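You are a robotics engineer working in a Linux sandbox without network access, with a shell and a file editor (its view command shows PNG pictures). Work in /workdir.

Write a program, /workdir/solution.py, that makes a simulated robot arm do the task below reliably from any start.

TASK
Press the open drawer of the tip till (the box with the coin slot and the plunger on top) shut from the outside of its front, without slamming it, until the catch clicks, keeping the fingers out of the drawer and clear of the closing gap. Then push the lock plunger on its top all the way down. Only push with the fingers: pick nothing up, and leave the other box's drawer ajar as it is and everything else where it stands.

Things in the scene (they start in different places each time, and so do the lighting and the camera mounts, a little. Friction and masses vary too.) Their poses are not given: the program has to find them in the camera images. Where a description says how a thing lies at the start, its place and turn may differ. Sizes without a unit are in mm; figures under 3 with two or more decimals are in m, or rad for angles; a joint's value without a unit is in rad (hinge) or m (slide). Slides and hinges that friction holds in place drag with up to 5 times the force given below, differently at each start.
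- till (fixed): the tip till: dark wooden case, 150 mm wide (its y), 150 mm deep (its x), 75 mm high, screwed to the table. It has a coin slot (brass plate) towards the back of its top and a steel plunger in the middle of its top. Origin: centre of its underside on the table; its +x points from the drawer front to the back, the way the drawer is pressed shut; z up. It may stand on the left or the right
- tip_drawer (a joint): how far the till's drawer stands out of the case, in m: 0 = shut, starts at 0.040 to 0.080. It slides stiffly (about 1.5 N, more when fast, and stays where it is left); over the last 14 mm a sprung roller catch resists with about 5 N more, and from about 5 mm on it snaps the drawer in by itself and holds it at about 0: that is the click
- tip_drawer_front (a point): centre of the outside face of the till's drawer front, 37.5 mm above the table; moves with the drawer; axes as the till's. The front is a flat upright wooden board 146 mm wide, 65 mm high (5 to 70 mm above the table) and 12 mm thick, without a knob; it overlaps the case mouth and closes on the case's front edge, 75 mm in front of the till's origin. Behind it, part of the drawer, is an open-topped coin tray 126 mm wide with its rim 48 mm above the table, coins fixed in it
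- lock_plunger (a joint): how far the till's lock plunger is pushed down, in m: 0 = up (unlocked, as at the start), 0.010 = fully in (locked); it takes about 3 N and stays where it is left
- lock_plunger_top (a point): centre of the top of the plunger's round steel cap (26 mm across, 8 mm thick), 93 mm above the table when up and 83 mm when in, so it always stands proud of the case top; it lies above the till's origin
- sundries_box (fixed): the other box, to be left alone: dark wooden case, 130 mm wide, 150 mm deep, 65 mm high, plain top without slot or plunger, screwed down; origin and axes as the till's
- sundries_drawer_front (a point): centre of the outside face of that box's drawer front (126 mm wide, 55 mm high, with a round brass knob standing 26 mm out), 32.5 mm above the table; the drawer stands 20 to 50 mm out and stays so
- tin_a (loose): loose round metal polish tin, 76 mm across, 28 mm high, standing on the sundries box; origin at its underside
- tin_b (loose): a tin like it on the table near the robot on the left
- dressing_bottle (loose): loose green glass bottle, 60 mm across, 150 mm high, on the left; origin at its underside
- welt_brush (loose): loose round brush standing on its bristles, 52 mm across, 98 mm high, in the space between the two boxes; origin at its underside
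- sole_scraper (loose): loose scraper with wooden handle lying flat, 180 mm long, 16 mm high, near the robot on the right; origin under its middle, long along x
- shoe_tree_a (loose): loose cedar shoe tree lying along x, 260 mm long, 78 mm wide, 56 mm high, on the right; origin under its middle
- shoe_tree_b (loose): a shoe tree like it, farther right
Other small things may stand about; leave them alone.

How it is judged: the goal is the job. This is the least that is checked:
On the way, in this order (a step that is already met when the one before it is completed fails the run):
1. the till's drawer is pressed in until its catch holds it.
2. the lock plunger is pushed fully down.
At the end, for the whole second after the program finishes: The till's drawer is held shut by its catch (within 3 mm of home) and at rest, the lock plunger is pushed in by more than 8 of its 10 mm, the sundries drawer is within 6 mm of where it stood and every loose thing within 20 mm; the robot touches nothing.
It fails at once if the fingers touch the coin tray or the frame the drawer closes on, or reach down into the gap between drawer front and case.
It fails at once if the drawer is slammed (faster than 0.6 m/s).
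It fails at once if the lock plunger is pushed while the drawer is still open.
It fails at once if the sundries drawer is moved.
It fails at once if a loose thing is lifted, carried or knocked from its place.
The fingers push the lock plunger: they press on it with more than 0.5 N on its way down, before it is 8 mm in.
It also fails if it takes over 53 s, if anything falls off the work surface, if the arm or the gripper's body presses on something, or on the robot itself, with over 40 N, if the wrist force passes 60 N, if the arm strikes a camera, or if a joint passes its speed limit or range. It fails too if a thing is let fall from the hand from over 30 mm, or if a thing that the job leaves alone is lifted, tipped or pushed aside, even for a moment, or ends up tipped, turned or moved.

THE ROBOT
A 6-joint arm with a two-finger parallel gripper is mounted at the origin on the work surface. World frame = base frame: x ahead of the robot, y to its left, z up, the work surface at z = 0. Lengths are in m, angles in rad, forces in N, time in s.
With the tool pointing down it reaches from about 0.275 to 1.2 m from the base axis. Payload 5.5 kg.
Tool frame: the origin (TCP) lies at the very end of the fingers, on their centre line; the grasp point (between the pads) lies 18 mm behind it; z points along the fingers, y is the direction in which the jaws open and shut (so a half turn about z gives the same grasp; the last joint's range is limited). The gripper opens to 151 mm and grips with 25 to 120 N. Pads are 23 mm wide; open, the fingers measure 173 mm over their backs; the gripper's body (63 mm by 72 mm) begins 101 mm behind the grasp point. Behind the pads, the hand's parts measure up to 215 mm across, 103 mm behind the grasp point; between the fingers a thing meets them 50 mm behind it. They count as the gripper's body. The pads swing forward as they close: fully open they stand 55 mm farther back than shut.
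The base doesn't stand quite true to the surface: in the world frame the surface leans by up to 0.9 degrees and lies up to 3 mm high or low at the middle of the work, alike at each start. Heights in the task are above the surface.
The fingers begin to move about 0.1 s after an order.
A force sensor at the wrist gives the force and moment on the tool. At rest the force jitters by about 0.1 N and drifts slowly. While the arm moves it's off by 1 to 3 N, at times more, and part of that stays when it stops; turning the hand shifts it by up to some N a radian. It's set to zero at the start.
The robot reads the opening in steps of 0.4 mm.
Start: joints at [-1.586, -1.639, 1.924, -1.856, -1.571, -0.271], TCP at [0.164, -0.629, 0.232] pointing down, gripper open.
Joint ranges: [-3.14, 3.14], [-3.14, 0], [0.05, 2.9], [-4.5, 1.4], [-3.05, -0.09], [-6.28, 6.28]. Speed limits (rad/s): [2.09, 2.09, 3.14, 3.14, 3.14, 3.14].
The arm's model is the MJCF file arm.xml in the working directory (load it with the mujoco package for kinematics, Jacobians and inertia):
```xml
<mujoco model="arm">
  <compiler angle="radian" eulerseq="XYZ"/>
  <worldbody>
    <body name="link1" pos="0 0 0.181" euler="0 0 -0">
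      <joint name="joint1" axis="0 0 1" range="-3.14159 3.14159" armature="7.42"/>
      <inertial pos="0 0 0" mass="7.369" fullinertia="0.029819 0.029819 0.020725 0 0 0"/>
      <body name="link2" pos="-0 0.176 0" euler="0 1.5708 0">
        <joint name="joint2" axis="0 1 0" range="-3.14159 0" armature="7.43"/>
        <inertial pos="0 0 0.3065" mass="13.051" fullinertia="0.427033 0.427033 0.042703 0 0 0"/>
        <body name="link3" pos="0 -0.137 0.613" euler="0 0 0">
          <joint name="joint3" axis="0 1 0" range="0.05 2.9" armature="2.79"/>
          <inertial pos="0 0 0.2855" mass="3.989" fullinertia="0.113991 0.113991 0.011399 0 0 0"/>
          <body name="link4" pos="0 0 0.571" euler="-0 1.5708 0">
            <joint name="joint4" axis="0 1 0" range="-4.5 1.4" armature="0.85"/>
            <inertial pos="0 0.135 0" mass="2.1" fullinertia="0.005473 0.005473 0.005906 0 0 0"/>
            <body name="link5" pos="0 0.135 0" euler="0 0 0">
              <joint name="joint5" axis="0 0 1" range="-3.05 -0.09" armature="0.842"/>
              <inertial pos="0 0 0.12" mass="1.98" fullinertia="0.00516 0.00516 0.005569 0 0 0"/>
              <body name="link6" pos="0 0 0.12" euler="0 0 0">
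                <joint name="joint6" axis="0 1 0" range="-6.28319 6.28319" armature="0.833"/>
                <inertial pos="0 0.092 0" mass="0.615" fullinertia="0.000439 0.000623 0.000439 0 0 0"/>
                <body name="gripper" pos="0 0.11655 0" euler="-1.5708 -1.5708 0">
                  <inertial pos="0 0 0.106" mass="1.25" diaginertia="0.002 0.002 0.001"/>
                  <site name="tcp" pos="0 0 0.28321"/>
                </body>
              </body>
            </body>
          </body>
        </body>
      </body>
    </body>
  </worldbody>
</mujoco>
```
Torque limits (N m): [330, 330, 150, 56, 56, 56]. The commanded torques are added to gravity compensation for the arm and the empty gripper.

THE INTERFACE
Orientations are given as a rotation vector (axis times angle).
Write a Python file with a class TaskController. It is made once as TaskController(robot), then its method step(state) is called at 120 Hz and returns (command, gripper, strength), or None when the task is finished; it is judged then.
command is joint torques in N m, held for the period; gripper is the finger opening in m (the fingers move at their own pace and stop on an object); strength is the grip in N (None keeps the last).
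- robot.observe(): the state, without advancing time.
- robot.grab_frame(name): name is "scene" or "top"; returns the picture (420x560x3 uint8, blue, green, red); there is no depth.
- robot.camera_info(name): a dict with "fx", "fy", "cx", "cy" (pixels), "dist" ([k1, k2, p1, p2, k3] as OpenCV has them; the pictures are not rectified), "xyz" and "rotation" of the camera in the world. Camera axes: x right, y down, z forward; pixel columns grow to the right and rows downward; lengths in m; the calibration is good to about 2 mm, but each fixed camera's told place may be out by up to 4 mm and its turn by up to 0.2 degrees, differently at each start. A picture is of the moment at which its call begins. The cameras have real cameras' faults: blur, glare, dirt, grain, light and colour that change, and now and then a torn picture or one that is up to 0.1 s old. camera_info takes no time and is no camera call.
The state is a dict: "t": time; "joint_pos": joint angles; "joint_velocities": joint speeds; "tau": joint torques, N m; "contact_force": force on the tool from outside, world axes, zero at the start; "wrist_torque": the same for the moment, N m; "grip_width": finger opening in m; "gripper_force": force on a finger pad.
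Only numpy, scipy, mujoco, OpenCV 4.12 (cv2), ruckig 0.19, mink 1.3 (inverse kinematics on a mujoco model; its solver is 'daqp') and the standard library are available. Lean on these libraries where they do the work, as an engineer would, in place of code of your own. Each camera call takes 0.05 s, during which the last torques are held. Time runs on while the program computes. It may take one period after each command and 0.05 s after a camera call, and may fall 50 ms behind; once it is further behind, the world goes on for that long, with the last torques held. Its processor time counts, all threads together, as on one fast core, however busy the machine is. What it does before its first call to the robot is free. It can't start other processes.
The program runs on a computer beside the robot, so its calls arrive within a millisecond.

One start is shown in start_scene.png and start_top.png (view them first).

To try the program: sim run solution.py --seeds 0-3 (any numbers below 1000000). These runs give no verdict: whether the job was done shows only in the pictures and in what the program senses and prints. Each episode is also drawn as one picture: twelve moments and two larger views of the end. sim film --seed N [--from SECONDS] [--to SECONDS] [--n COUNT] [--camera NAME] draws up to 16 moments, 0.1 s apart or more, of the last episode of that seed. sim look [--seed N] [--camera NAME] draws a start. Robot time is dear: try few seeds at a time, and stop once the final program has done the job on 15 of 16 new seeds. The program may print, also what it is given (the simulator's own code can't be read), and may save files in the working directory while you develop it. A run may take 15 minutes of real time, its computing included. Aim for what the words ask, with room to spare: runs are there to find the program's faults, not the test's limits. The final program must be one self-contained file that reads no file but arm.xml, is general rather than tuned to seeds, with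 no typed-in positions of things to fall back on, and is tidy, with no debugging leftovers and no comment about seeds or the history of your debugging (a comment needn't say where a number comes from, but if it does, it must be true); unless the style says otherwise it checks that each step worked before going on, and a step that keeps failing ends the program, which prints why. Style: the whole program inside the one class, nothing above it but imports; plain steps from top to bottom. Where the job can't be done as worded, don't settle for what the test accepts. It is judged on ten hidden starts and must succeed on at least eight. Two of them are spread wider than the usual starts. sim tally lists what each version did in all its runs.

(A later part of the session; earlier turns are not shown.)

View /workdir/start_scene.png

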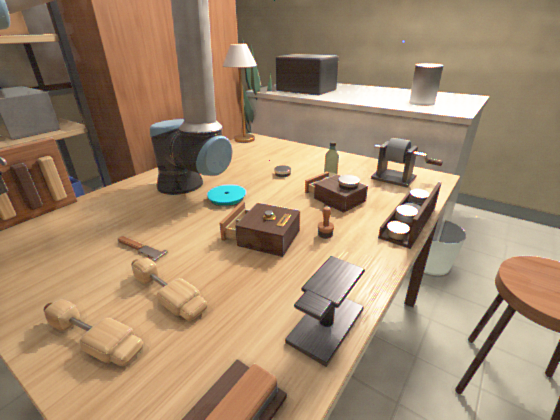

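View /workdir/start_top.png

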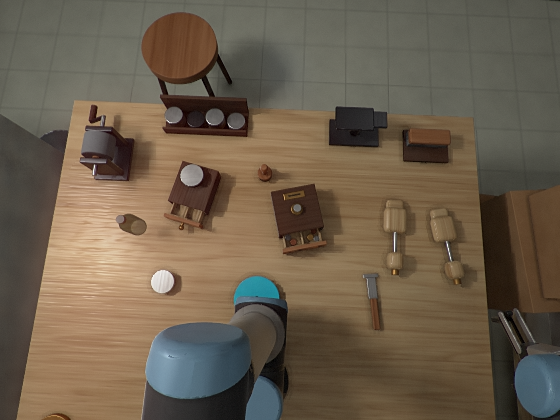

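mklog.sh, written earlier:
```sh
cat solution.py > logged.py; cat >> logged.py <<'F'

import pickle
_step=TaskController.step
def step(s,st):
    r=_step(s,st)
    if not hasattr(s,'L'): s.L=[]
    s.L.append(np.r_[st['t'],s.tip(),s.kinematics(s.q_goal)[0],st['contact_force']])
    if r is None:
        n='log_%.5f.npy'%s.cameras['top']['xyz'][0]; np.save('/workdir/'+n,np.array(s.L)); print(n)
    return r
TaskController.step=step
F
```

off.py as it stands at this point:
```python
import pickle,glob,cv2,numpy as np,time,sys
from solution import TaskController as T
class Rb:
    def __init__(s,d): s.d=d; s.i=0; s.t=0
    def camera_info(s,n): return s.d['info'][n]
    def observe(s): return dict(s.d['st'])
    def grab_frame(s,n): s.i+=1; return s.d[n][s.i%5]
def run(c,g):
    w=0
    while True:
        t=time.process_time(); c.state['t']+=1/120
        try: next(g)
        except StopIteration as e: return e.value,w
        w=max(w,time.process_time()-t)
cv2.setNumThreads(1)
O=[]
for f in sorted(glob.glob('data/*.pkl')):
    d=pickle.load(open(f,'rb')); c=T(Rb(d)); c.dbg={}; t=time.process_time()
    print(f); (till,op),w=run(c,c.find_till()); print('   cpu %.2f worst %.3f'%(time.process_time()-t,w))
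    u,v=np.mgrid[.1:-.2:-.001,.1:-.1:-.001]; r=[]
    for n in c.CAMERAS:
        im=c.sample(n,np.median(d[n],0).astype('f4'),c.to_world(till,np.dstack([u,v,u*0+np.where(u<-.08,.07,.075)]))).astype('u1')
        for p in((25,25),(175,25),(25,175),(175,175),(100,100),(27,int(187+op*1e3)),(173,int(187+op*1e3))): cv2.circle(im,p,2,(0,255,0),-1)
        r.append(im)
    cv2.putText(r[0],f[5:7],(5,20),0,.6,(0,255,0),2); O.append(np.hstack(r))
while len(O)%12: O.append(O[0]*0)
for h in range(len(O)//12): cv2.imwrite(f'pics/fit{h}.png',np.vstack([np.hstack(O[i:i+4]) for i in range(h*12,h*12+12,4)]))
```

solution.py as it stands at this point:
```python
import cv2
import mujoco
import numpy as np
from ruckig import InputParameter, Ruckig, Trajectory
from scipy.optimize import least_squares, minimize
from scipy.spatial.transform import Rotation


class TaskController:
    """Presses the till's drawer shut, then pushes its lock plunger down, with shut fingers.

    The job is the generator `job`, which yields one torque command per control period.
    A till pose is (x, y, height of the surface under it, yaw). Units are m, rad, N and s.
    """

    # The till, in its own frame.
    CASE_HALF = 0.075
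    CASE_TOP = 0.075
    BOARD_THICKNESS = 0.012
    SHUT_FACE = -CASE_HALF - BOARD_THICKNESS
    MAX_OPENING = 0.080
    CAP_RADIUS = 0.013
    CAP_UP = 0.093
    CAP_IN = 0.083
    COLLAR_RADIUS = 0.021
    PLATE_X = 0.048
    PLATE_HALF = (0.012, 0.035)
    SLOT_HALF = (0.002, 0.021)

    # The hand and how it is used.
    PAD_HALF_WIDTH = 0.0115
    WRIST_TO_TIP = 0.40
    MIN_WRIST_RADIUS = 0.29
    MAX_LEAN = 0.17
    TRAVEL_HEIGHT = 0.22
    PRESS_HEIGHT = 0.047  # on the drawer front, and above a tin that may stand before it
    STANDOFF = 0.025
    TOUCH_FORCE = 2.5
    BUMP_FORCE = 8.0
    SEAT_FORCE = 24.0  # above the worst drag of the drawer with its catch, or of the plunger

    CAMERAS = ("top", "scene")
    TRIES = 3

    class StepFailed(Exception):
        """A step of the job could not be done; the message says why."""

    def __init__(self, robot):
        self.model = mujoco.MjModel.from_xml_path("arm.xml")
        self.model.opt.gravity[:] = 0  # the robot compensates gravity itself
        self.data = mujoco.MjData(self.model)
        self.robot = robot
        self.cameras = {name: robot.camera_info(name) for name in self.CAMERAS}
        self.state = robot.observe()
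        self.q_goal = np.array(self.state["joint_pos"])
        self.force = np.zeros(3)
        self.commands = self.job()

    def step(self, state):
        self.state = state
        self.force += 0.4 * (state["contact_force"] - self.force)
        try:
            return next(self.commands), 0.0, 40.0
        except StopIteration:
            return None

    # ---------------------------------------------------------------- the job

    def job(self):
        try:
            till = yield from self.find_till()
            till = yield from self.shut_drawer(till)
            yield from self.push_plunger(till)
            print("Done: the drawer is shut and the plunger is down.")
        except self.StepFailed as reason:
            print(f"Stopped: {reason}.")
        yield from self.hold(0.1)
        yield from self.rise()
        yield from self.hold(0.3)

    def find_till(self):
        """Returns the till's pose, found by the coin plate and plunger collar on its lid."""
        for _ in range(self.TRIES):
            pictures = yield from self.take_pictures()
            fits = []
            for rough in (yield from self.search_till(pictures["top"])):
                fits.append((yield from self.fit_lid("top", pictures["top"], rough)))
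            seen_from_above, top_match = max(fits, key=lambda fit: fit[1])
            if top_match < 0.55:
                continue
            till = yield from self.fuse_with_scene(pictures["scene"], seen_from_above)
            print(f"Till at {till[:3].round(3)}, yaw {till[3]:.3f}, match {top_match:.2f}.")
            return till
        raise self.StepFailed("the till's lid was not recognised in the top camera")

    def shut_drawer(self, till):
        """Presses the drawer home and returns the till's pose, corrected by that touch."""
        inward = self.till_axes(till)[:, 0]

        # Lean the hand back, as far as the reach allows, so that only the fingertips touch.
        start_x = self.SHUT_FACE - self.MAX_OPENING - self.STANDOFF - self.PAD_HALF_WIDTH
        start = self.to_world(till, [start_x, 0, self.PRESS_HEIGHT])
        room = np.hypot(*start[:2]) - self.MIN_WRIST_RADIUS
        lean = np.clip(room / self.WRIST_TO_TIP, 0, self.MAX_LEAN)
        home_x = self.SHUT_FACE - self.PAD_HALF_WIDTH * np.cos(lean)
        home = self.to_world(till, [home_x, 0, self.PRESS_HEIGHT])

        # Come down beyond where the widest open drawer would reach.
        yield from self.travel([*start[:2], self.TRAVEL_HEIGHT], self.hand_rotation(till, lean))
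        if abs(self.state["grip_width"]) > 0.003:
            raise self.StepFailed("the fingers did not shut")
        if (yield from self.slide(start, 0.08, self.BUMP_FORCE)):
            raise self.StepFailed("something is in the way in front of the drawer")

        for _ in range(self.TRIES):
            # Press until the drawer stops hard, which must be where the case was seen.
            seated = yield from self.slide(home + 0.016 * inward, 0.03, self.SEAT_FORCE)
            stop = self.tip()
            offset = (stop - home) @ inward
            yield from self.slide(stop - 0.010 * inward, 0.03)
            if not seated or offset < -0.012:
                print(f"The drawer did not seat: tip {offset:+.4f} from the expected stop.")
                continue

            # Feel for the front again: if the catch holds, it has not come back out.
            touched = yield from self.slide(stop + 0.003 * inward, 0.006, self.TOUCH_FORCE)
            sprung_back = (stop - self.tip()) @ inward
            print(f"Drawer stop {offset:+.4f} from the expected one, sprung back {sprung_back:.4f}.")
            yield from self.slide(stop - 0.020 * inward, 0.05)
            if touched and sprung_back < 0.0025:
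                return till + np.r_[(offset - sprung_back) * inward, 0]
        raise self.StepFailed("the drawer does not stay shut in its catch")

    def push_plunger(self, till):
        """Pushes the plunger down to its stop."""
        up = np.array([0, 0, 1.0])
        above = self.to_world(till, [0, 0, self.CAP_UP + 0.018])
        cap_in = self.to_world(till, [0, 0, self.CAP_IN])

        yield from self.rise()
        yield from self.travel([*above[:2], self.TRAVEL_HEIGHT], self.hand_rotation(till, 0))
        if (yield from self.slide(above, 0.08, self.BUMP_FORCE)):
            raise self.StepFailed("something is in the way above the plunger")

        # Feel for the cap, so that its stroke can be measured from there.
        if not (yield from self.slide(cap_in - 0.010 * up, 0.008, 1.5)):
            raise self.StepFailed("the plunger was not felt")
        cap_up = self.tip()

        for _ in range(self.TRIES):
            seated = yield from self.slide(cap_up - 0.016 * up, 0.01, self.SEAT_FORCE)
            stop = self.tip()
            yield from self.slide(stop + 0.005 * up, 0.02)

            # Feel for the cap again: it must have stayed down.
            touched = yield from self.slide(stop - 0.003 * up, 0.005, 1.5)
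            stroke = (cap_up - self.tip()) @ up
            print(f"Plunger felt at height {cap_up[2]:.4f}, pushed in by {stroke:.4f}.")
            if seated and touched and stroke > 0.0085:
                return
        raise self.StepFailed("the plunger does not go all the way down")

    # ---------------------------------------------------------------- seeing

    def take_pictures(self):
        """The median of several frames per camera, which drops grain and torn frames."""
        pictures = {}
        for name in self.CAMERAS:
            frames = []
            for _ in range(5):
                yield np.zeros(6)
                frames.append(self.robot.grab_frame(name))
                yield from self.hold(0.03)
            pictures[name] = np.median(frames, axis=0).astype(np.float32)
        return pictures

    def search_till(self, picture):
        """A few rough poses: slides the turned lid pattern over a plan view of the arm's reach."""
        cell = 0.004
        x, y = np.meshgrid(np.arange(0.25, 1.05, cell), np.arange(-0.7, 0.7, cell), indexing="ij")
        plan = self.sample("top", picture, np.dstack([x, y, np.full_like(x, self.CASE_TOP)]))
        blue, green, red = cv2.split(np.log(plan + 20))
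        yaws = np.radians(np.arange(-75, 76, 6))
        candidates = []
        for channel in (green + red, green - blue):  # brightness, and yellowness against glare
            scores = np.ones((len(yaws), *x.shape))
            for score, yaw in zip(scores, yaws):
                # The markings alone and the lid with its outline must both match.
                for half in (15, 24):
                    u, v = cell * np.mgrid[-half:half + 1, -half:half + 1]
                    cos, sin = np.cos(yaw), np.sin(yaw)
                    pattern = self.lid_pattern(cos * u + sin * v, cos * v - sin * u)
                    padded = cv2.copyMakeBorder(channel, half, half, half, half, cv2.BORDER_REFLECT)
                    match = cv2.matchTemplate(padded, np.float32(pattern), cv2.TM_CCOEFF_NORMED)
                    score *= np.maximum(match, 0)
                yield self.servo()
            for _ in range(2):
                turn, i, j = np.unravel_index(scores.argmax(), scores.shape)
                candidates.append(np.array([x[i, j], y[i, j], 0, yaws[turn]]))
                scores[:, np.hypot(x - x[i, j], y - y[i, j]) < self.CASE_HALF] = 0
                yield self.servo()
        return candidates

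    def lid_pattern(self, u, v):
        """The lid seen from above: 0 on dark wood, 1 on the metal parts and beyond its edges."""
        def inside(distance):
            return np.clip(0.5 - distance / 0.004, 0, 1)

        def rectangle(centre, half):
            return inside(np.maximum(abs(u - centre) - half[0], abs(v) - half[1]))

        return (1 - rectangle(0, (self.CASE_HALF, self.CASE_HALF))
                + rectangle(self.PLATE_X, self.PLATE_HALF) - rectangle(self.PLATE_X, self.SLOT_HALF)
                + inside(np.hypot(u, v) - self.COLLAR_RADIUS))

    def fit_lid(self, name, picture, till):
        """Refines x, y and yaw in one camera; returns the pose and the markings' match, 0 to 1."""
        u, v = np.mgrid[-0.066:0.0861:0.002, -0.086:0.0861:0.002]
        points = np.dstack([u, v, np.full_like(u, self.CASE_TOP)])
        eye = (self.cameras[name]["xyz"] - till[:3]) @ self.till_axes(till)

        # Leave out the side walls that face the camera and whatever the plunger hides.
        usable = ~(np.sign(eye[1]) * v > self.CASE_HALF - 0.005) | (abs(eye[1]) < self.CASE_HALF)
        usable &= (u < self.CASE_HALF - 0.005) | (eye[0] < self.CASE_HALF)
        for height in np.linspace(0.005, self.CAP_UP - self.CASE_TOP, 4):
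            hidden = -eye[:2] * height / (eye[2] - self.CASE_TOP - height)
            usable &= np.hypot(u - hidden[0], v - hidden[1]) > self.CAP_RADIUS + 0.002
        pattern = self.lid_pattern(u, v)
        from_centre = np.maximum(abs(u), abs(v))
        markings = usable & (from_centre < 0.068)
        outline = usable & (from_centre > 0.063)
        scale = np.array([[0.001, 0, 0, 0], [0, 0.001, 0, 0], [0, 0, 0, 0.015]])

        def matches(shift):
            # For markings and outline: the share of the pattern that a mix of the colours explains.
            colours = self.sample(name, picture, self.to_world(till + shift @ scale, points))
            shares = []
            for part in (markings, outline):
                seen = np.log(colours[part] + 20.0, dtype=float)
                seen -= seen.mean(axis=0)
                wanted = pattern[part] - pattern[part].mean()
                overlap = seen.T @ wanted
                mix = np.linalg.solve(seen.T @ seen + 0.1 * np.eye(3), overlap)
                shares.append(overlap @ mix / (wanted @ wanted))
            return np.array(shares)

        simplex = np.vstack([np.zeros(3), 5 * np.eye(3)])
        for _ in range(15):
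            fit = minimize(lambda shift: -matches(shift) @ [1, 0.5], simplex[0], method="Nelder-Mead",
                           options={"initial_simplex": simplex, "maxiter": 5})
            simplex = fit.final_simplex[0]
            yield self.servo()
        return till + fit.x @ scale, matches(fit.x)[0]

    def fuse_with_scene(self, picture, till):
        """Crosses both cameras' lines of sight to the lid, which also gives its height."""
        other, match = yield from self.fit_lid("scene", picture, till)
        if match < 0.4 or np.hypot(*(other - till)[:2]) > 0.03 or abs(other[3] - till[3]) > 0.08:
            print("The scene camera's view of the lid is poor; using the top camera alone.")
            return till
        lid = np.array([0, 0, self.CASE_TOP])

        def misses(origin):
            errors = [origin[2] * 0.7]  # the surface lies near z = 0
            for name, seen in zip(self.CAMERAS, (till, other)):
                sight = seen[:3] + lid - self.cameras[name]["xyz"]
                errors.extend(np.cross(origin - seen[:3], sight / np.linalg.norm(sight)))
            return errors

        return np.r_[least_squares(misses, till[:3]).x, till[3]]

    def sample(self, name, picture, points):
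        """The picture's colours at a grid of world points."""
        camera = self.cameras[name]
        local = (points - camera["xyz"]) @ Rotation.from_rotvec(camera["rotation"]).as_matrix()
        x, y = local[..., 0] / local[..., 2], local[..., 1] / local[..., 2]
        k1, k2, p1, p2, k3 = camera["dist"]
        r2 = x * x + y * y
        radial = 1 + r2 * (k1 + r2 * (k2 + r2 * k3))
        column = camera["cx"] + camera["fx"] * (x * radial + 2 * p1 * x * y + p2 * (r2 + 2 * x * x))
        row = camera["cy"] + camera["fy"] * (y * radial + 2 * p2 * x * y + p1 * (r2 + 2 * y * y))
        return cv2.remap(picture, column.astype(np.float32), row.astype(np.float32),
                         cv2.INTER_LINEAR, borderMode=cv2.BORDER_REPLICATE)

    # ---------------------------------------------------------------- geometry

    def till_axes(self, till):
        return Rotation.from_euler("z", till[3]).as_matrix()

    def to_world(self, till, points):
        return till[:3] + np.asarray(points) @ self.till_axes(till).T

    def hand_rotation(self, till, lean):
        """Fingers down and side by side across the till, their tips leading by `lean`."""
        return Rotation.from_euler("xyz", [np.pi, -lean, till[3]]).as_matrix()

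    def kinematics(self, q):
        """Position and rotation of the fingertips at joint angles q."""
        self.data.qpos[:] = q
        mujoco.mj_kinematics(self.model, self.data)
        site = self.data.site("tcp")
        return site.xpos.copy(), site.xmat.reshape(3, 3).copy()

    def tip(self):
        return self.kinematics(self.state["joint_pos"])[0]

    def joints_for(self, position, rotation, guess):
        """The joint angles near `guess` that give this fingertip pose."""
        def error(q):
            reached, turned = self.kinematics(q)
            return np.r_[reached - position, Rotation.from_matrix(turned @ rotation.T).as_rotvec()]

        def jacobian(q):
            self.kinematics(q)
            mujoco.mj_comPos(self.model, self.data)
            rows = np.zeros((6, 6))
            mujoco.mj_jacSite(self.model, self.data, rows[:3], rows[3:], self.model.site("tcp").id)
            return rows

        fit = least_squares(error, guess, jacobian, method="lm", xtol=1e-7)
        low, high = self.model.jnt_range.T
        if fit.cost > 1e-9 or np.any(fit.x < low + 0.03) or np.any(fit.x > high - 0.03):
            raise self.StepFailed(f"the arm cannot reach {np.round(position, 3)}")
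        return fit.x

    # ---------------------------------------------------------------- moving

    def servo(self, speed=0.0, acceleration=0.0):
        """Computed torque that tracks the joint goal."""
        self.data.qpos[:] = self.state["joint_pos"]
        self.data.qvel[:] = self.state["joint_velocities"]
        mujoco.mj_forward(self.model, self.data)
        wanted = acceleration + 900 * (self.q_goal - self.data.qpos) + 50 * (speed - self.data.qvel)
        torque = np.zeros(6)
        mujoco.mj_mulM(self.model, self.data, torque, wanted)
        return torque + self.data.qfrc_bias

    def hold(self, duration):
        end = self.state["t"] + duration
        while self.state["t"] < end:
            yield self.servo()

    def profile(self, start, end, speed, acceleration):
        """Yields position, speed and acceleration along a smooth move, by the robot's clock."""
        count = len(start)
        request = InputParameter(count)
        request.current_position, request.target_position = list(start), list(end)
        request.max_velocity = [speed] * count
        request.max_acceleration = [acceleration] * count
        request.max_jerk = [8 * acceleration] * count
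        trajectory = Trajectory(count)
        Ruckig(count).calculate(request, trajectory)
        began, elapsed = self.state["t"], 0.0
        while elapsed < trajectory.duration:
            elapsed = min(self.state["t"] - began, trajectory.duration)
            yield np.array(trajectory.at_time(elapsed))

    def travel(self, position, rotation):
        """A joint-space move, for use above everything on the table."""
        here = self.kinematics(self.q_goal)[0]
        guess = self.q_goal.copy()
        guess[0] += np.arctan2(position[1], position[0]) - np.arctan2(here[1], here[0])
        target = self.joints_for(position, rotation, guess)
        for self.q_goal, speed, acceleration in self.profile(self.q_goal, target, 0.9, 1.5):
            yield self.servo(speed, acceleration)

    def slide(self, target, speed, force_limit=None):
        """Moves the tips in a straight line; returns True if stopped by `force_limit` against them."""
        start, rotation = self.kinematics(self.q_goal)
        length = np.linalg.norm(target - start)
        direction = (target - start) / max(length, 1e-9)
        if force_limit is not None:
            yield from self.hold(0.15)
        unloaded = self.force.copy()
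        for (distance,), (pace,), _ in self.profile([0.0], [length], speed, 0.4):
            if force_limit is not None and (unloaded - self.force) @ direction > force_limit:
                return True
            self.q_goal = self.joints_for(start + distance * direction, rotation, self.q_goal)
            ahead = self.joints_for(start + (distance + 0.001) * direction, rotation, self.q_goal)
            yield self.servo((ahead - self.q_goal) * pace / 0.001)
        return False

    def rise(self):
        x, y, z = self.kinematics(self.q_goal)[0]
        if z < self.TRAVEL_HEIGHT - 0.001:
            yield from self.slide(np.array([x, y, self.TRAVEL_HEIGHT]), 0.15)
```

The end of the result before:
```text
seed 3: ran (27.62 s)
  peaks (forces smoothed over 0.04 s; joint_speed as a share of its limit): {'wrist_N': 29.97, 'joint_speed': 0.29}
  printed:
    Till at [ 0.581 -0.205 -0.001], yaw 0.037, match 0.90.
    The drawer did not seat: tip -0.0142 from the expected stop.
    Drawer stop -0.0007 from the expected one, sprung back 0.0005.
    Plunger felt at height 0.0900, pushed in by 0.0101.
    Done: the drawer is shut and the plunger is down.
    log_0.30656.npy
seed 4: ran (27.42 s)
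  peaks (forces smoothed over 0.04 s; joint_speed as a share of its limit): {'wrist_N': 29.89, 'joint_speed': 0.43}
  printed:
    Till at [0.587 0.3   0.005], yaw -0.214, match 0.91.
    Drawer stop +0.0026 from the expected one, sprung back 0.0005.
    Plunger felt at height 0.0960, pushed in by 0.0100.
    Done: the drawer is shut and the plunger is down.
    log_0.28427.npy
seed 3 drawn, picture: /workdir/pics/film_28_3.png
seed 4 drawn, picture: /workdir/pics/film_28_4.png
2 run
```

```bash
cd /workdir; cat > plot.py <<'E'
import numpy as np,cv2,sys
O=[]
for f in sys.argv[1:]:
    L=np.load(f); im=np.full((400,1700,3),255,'u1'); X=(L[:,0]-6)*75
    for k in range(0,41,10): cv2.line(im,(0,370-k*8),(1700,370-k*8),(220,220,220)); cv2.putText(im,str(k),(0,370-k*8),0,.4,(0,0,0))
    for t in range(6,29): cv2.putText(im,str(t),((t-6)*75,395),0,.4,(0,0,0))
    for y,c in((-L[:,7]*8,(0,0,255)),(L[:,9]*8,(255,0,0)),((L[:,1]-.35)*1000,(150,150,255)),(L[:,3]*1000,(255,170,150))):
        cv2.polylines(im,[np.c_[X,370-y].astype('i4')],False,c)
    O.append(im)
cv2.imwrite('pics/plot.png',np.vstack(O))
E
python plot.py log_0.30656.npy log_0.28427.npy
```

View /workdir/pics/plot.png

View /workdir/pics/film_28_4.png

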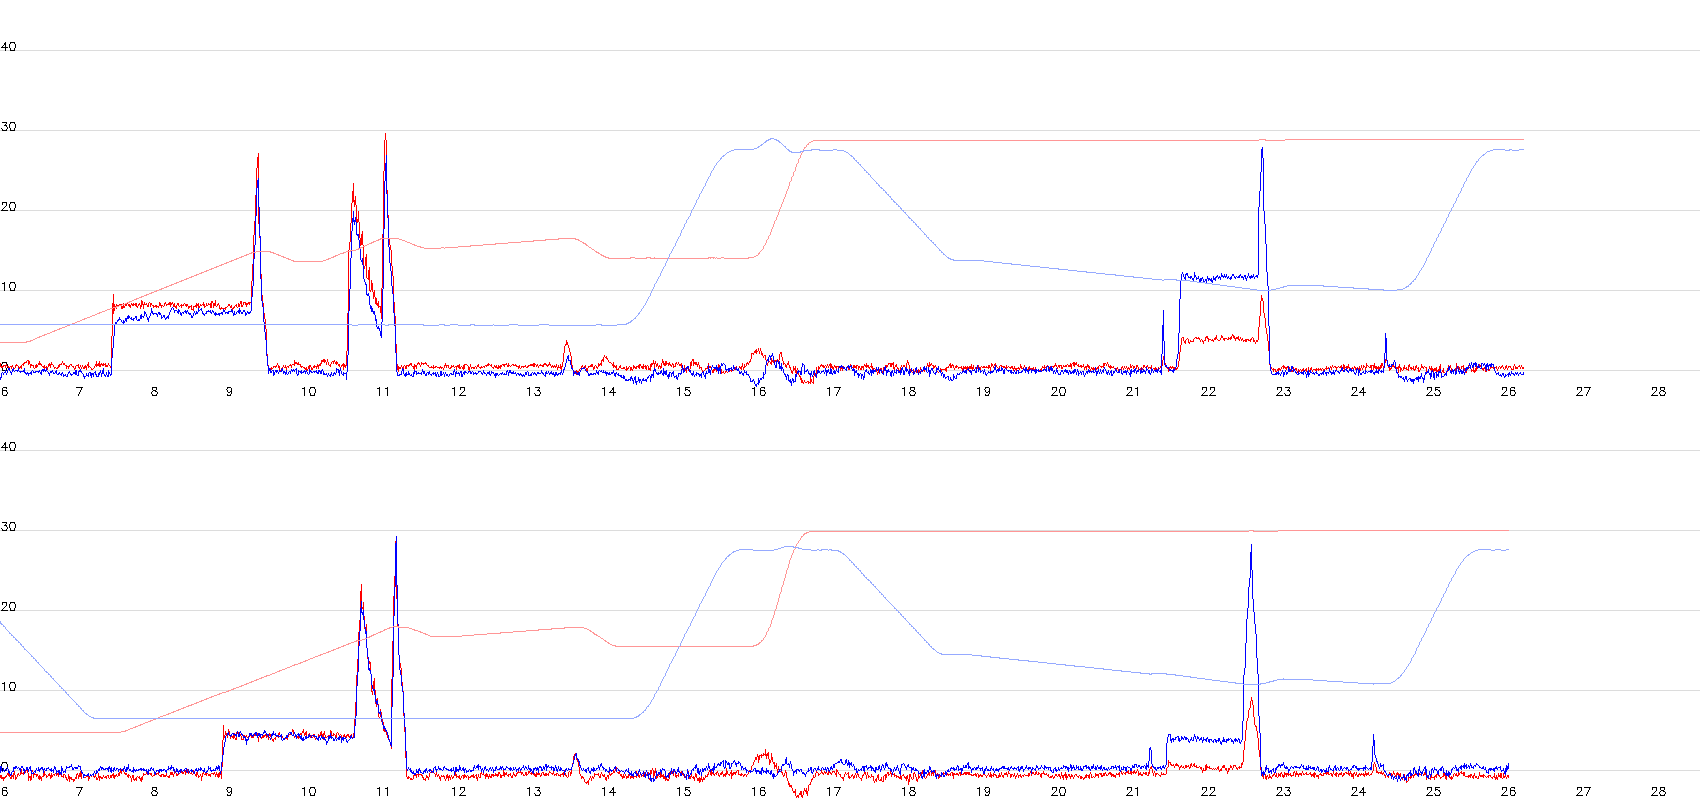

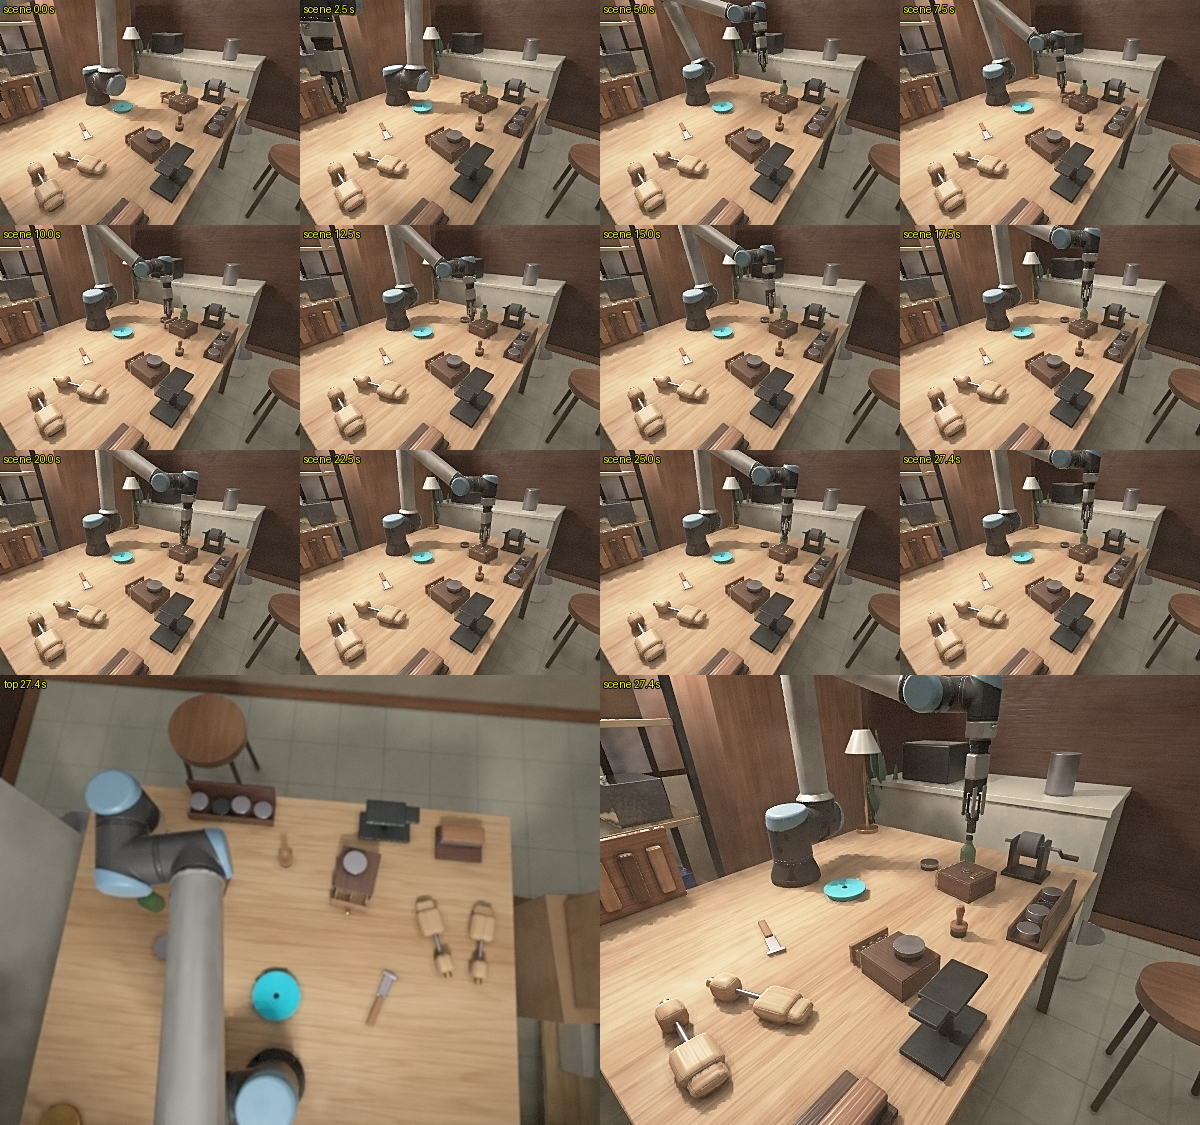

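```bash
cd /workdir; python - <<'E'
s=open('solution.py').read()
def rep(a,b):
    global s
    assert a in s,a
    s=s.replace(a,b)
a=s.index('        for _ in range(self.TRIES):\n            # Press until'); b=s.index('            # Feel for the front again')
s=s[:a]+'''        clicked = False
        for _ in range(self.TRIES):
            # Press slowly through the catch to the hard stop, which must be where the case was seen.
            seated = yield from self.slide(home + 0.022 * inward, 0.016, self.DRAWER_FORCE)
            clicked = clicked or self.felt_click()
            stop = self.tip()
            offset = (stop - home) @ inward
            yield from self.slide(stop - 0.005 * inward, 0.03)
            if not (seated and clicked and abs(offset) < 0.015):
                print(f"Drawer not home: hard stop {seated}, click {clicked}, offset {offset:+.4f}.")
                continue

'''+s[b:]
rep("stop + 0.003 * inward, 0.006","stop + 0.003 * inward, 0.005")
rep('''    def push_plunger''','''    def felt_click(self):
        """Whether the resistance peaked and gave way again just before the last slide ended."""
        progress, resistance = np.array(self.felt).T
        resistance = resistance[progress > progress[-1] - self.CATCH_LENGTH - 0.004]
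        return np.max(np.maximum.accumulate(resistance) - resistance) > self.CLICK_DROP

    def push_plunger''')
rep("    MAX_OPENING = 0.080\n","    MAX_OPENING = 0.080\n    CATCH_LENGTH = 0.014\n")
rep("    SEAT_FORCE = 24.0  # above the worst drag of the drawer with its catch, or of the plunger\n",
"    DRAWER_FORCE = 35.0  # above the drag of the drawer with its catch\n    PLUNGER_FORCE = 24.0  # above the drag of the plunger\n    CLICK_DROP = 3.0\n    STIFFNESS = np.array([6000, 6000, 6000, 400, 400, 400])  # at the fingertips, N/m and N m/rad\n")
rep("cap_up - 0.016 * up, 0.01, self.SEAT_FORCE","cap_up - 0.020 * up, 0.01, self.PLUNGER_FORCE")
rep("    TOUCH_FORCE = 2.5\n","    TOUCH_FORCE = 2.0\n")
s=s.replace(", 1.5))",", self.TOUCH_FORCE))").replace("0.005, 1.5)","0.005, self.TOUCH_FORCE)")
rep("self.q_goal, target, 0.9, self.TOUCH_FORCE","self.q_goal, target, 0.9, 1.5") if "0.9, self.TOUCH_FORCE" in s else None
rep("        self.commands =","        self.felt = []  # (progress, resistance) along the last slide\n        self.commands =")
a=s.index('        def jacobian(q)'); b=s.index('        low, high')
s=s[:a]+'''        fit = least_squares(error, guess, self.jacobian, method="lm", xtol=1e-7)
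'''+s[b:]
rep('''    def tip(self):''','''    def jacobian(self, q):
        self.kinematics(q)
        mujoco.mj_comPos(self.model, self.data)
        rows = np.zeros((6, 6))
        mujoco.mj_jacSite(self.model, self.data, rows[:3], rows[3:], self.model.site("tcp").id)
        return rows

    def tip(self):''')
a=s.index('        """Computed torque'); b=s.index('    def hold')
s=s[:a]+'''        """Torque for the wanted motion, plus a spring that pulls the fingertips to the goal."""
        jacobian = self.jacobian(self.state["joint_pos"])
        self.data.qvel[:] = self.state["joint_velocities"]
        mujoco.mj_forward(self.model, self.data)
        inertial = np.zeros(6)
        mujoco.mj_mulM(self.model, self.data, inertial, acceleration + 40 * (speed - self.data.qvel))
        spring = self.STIFFNESS * (jacobian @ (self.q_goal - self.data.qpos))
        return inertial + self.data.qfrc_bias + jacobian.T @ spring

'''+s[b:]
rep('''            if force_limit is not None and (unloaded - self.force) @ direction > force_limit:
''','''            resistance = (unloaded - self.force) @ direction
            self.felt.append(((self.tip() - start) @ direction, resistance))
            if force_limit is not None and resistance > force_limit:
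''')
rep("        unloaded = self.force.copy()\n","        unloaded = self.force.copy()\n        self.felt = []\n")
open('solution.py','w').write(s)
E
grep -n "TOUCH_FORCE\|0.9," solution.py; sh mklog.sh; rm log_*; sim run logged.py --seeds 3-5; sed -i 's/(L\[:,0\]-6)\*75/(L[:,0]-6)*60/; s/range(6,29)/range(6,35)/; s/(t-6)\*75/(t-6)*60/' plot.py; python plot.py log_*
```

View /workdir/pics/plot.png

```text
39:    TOUCH_FORCE = 2.0
133:            touched = yield from self.slide(stop + 0.003 * inward, 0.005, self.TOUCH_FORCE)
159:        if not (yield from self.slide(cap_in - 0.010 * up, 0.008, self.TOUCH_FORCE)):
169:            touched = yield from self.slide(stop - 0.003 * up, 0.005, self.TOUCH_FORCE)
377:        for self.q_goal, speed, acceleration in self.profile(self.q_goal, target, 0.9, 1.5):
seed 3: ran (29.05 s)
  peaks (forces smoothed over 0.04 s; joint_speed as a share of its limit): {'wrist_N': 36.6, 'joint_speed': 0.29}
  printed:
    Till at [ 0.581 -0.205 -0.001], yaw 0.037, match 0.90.
    Drawer stop -0.0005 from the expected one, sprung back 0.0007.
    Plunger felt at height 0.0899, pushed in by 0.0100.
    Done: the drawer is shut and the plunger is down.
    log_0.30656.npy
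seed 4: ran (30.22 s, 0.05 s of it while the program computed)
  peaks (forces smoothed over 0.04 s; joint_speed as a share of its limit): {'wrist_N': 35.84, 'joint_speed': 0.43}
  printed:
    Till at [0.587 0.3   0.005], yaw -0.214, match 0.91.
    Drawer stop +0.0028 from the expected one, sprung back 0.0008.
    Plunger felt at height 0.0960, pushed in by 0.0100.
    Done: the drawer is shut and the plunger is down.
    log_0.28427.npy
seed 5: ran (29.03 s, 0.1 s of it while the program computed)
  peaks (forces smoothed over 0.04 s; joint_speed as a share of its limit): {'wrist_N': 36.62, 'joint_speed': 0.42}
  printed:
    Till at [ 0.603 -0.201 -0.002], yaw -0.114, match 0.90.
    Drawer stop +0.0019 from the expected one, sprung back 0.0007.
    Plunger felt at height 0.0901, pushed in by 0.0100.
    Done: the drawer is shut and the plunger is down.
    log_0.29258.npy
seed 3 drawn, picture: /workdir/pics/film_31_3.png
seed 4 drawn, picture: /workdir/pics/film_31_4.png
seed 5 drawn, picture: /workdir/pics/film_31_5.png
3 run
```

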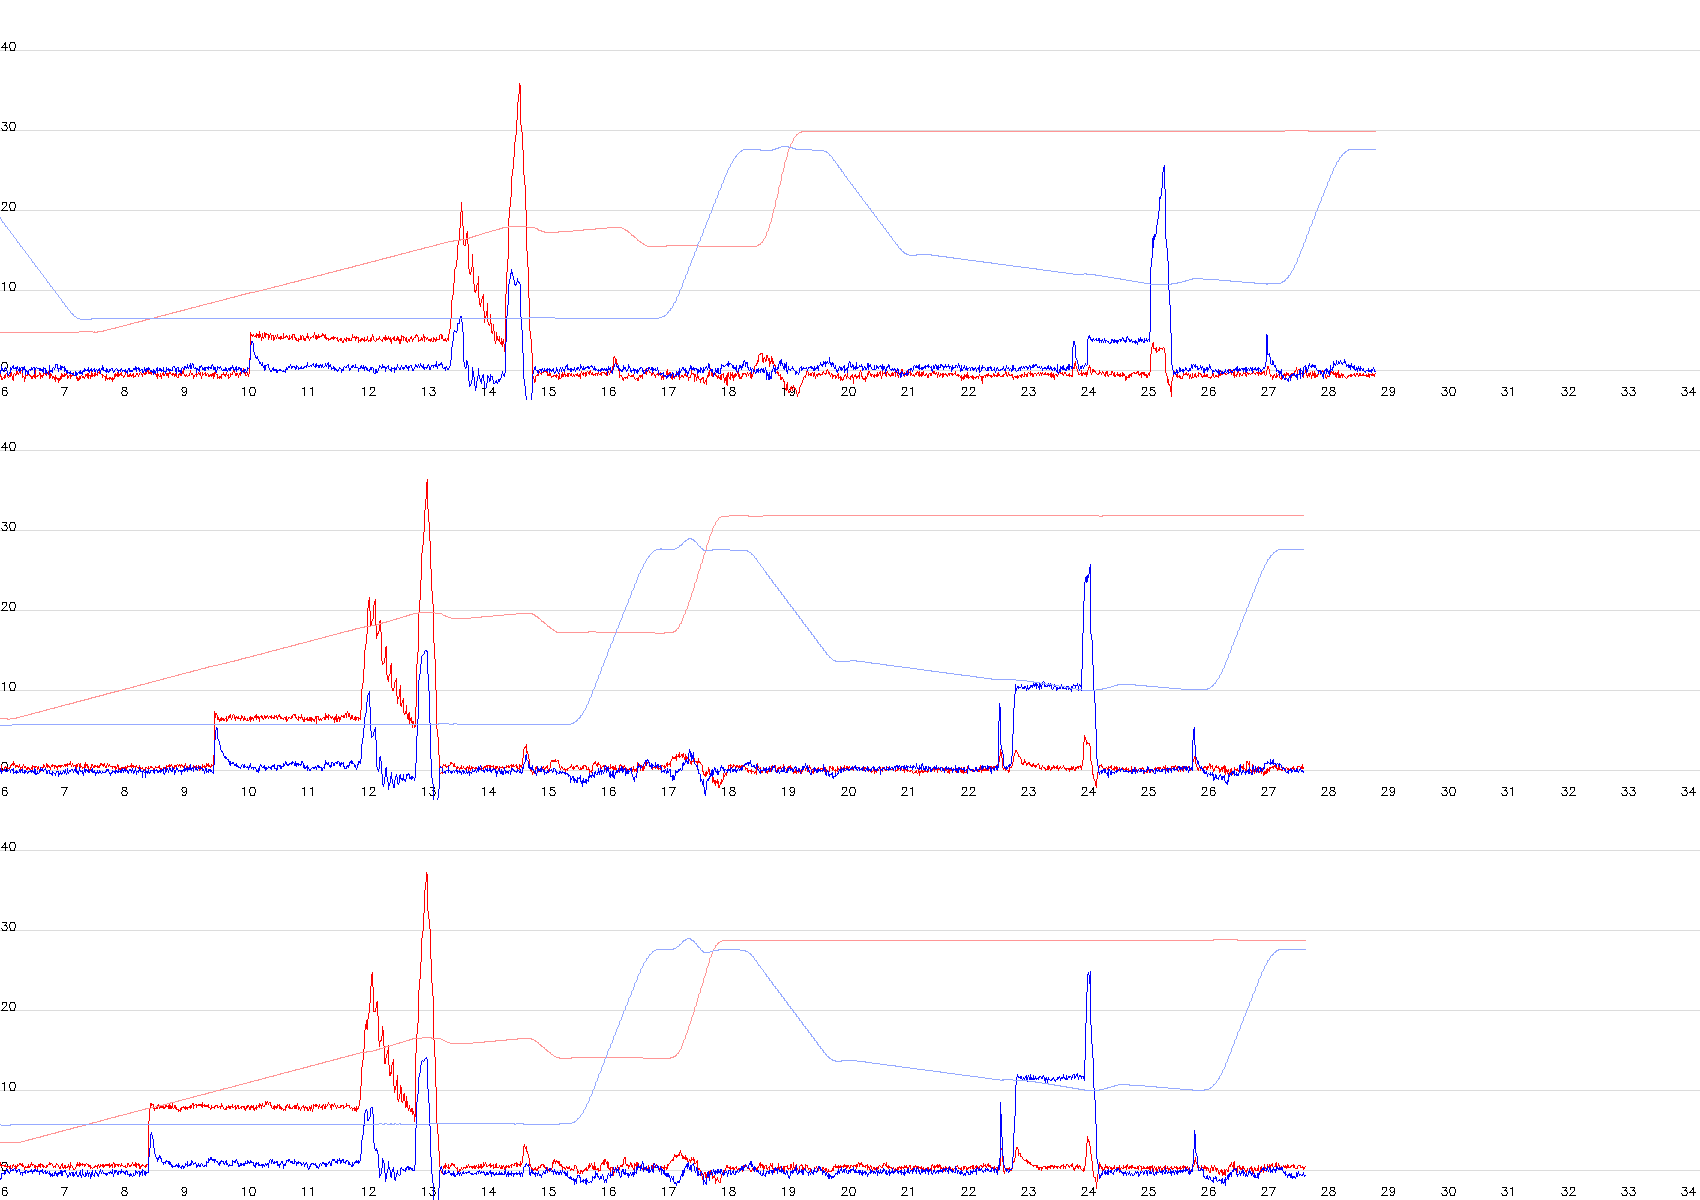

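```bash
cd /workdir; python - <<'E'
s=open('solution.py').read()
def rep(a,b):
    global s
    assert a in s,a
    s=s.replace(a,b)
a=s.index('    def felt_click'); b=s.index('    def push_plunger')
s=s[:a]+'''    def felt_click(self):
        """Whether the last slide met the catch's resistance and felt it give way before the end."""
        progress, resistance = np.array(self.felt).T
        to_go = progress[-1] - progress
        on_catch = resistance[abs(to_go - self.CATCH_LENGTH) < 0.005]
        return on_catch.size > 0 and on_catch.max() - resistance[to_go < 0.005].min() > self.CLICK_DROP

'''+s[b:]
rep("        clicked = False\n        for _ in range(self.TRIES):","        clicked = False\n        for force in self.DRAWER_FORCES:")
rep("0.016, self.DRAWER_FORCE)","0.016, force)")
rep("DRAWER_FORCE = 35.0  # above the drag of the drawer with its catch","DRAWER_FORCES = (32.0, 38.0, 44.0)  # one per try, all above the drawer's drag with its catch")
rep("cap_up - 0.020 * up, 0.01,","cap_in - 0.016 * up, 0.01,")
a=s.index('            fits = []'); b=s.index('        raise self.StepFailed("the till\'s lid')
s=s[:a]+'''            fits = []
            for rough in (yield from self.search_till(pictures["top"])):
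                top_pose, top_match = yield from self.fit_lid("top", pictures["top"], rough)
                scene_pose, scene_match = yield from self.fit_lid("scene", pictures["scene"], top_pose)
                apart = scene_pose - top_pose
                if scene_match > 0.4 and np.hypot(*apart[:2]) < 0.03 and abs(apart[3]) < 0.1:
                    fits.append((top_match + scene_match / 2, self.triangulate(top_pose, scene_pose)))
                else:
                    fits.append((top_match, top_pose))
            score, till = max(fits, key=lambda fit: fit[0])
            if score > 0.6:
                print(f"Till at {till[:3].round(3)}, yaw {till[3]:.3f}, score {score:.2f}.")
                return till
'''+s[b:]
rep("was not recognised in the top camera","was not recognised in the pictures")
a=s.index('    def fuse_with_scene'); b=s.index('    def sample(')
s=s[:a]+'''    def triangulate(self, top_pose, scene_pose):
        """Crosses both cameras' lines of sight to the lid, which also gives its height."""
        def misses(origin):
            errors = [0.7 * origin[2]]  # the surface lies near z = 0
            for name, pose in zip(self.CAMERAS, (top_pose, scene_pose)):
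                sight = self.to_world(pose, [0, 0, self.CASE_TOP]) - self.cameras[name]["xyz"]
                errors.extend(np.cross(origin - pose[:3], sight / np.linalg.norm(sight)))
            return errors

        return np.r_[least_squares(misses, top_pose[:3]).x, top_pose[3]]

'''+s[b:]
rep("for yaw in np" if False else "for _ in range(15):","for _ in range(20):"); rep('"maxiter": 5','"maxiter": 4')
open('solution.py','w').write(s)
E
cat > stress.py <<'E'
import pickle,glob,cv2,numpy as np,io,contextlib
from scipy.spatial.transform import Rotation as R
from solution import TaskController as T
exec(open('off.py').read().split('cv2.setNum')[0])
cv2.setNumThreads(1); rng=np.random.default_rng(0)
def find(d):
    c=T(Rb(d)); o=io.StringIO()
    try:
        with contextlib.redirect_stdout(o): r=run(c,c.find_till())[0]
        return r,o.getvalue().split()[-1]
    except T.StepFailed: return None,'-'
for f in sorted(glob.glob('data/*.pkl')):
    d=pickle.load(open(f,'rb')); ref,sc=find(d); out=[sc]
    for mode in ('blur','smudge','glare','gone'):
        e=dict(d)
        for n in ('top','scene'):
            ci=d['info'][n]; p=(ref[:3]+[0,0,.075]-ci['xyz'])@R.from_rotvec(ci['rotation']).as_matrix()
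            c=np.array([ci['fx']*p[0]/p[2]+ci['cx'],ci['fy']*p[1]/p[2]+ci['cy']]); yy,xx=np.mgrid[:420,:560]
            c2=c+rng.normal(0,10,2); w=np.exp(-((xx-c2[0])**2+(yy-c2[1])**2)/2/16**2)[...,None]
            g={'blur':lambda i:cv2.GaussianBlur(i,(0,0),1.5),'smudge':lambda i:i*(1-.7*w)+.7*w*np.array([100,105,115]),'glare':lambda i:i+130*w,
               'gone':lambda i:np.where((np.hypot(xx-c[0],yy-c[1])<45)[...,None],cv2.blur(i,(99,99)),i)}[mode]
            e[n]=[np.clip(g(i.astype('f4')),0,255).astype('u1') for i in d[n]]
        r,sc=find(e); out.append(mode+' '+sc+(' %.1fmm %.1fdeg'%(np.linalg.norm((r-ref)[:3])*1e3,np.degrees(r[3]-ref[3])) if r is not None else ''))
    print(f[5:7],' | '.join(out))
E
OMP_NUM_THREADS=1 python stress.py; python -c "
import numpy as np,glob
for f in glob.glob('log_*'):
    L=np.load(f); m=L[:,0]<4.4; print(L[m,3].min(), np.abs(L[m,1:4]-L[m,4:7]).max())"
```

```text
00 1.22. | blur 1.01. 0.9mm 0.4deg | smudge 1.10. 0.3mm -0.2deg | glare 0.82. 7.8mm -0.4deg | gone -
01 1.36. | blur 1.19. 0.6mm -0.0deg | smudge 1.26. 0.5mm 0.1deg | glare 1.24. 0.5mm 0.4deg | gone -
02 1.24. | blur 1.09. 1.4mm 0.1deg | smudge 1.15. 0.2mm -0.1deg | glare 0.80. 5.2mm -0.3deg | gone -
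03 1.27. | blur 1.13. 1.1mm -0.4deg | smudge 1.11. 0.2mm 0.0deg | glare 1.20. 0.3mm 0.2deg | gone -
04 1.19. | blur 1.04. 0.7mm 0.1deg | smudge 1.08. 0.4mm 0.2deg | glare 1.15. 0.7mm 0.2deg | gone -
05 1.28. | blur 1.14. 0.5mm 0.3deg | smudge 1.17. 0.3mm -0.0deg | glare 1.08. 0.3mm 0.3deg | gone -
06 1.09. | blur 1.01. 0.9mm 0.0deg | smudge 1.03. 0.5mm -0.1deg | glare 0.73. 1.4mm -0.0deg | gone -
07 1.17. | blur 1.06. 0.9mm 0.2deg | smudge 1.08. 0.1mm 0.2deg | glare 1.12. 0.1mm 0.1deg | gone -
08 1.28. | blur 1.14. 0.7mm -0.2deg | smudge 1.15. 0.2mm -0.3deg | glare 1.23. 0.3mm 0.2deg | gone -
09 1.06. | blur 1.10. 0.6mm 0.4deg | smudge 1.04. 0.3mm -0.1deg | glare 0.77. 0.2mm 0.1deg | gone -
10 1.31. | blur 1.12. 1.0mm -0.1deg | smudge 1.26. 0.5mm 0.3deg | glare 0.86. 2.4mm 0.3deg | gone -
11 1.20. | blur 1.04. 1.2mm -0.3deg | smudge 1.00. 0.2mm -0.2deg | glare 1.17. 0.3mm 0.2deg | gone -
12 1.32. | blur 1.14. 0.7mm 0.0deg | smudge 1.18. 0.3mm -0.4deg | glare 1.28. 0.2mm 0.0deg | gone -
13 1.25. | blur 1.17. 0.8mm -0.1deg | smudge 1.14. 0.2mm -0.0deg | glare 1.22. 0.4mm 0.2deg | gone -
14 1.25. | blur 1.14. 0.9mm 0.1deg | smudge 1.26. 0.2mm -0.1deg | glare 1.19. 0.4mm 1.1deg | gone -
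15 1.26. | blur 1.10. 1.0mm -0.6deg | smudge 1.22. 0.3mm 0.4deg | glare 1.21. 0.3mm -0.2deg | gone -
16 1.24. | blur 1.13. 0.6mm -0.1deg | smudge 1.17. 0.3mm -0.2deg | glare 1.17. 0.3mm -0.3deg | gone -
17 0.91. | blur 1.04. 3.1mm 0.3deg | smudge 1.08. 2.5mm 0.0deg | glare 0.87. 0.3mm 0.2deg | gone -
18 1.30. | blur 1.15. 0.7mm -0.2deg | smudge 1.21. 0.2mm 0.3deg | glare 1.25. 0.3mm -0.1deg | gone -
19 1.36. | blur 1.19. 0.7mm 0.2deg | smudge 1.23. 0.2mm -0.1deg | glare 1.31. 0.2mm 0.1deg | gone -
20 1.30. | blur 1.13. 0.3mm -0.1deg | smudge 1.16. 0.2mm 0.5deg | glare 1.24. 0.2mm 0.1deg | gone -
21 1.16. | blur 1.01. 0.8mm -0.0deg | smudge 0.84. 6.5mm -0.4deg | glare - | gone -
22 1.33. | blur 1.15. 1.1mm 0.3deg | smudge 1.23. 0.5mm -0.1deg | glare 1.24. 0.5mm 0.1deg | gone -
23 1.28. | blur 1.12. 0.9mm 0.1deg | smudge 1.17. 0.1mm 0.2deg | glare 1.21. 0.3mm 0.3deg | gone -
0.1683999714791241 0.0009148910996406023
0.15780107827606177 0.0025071656625209604
0.22334899574348532 0.0008184447049109922
```

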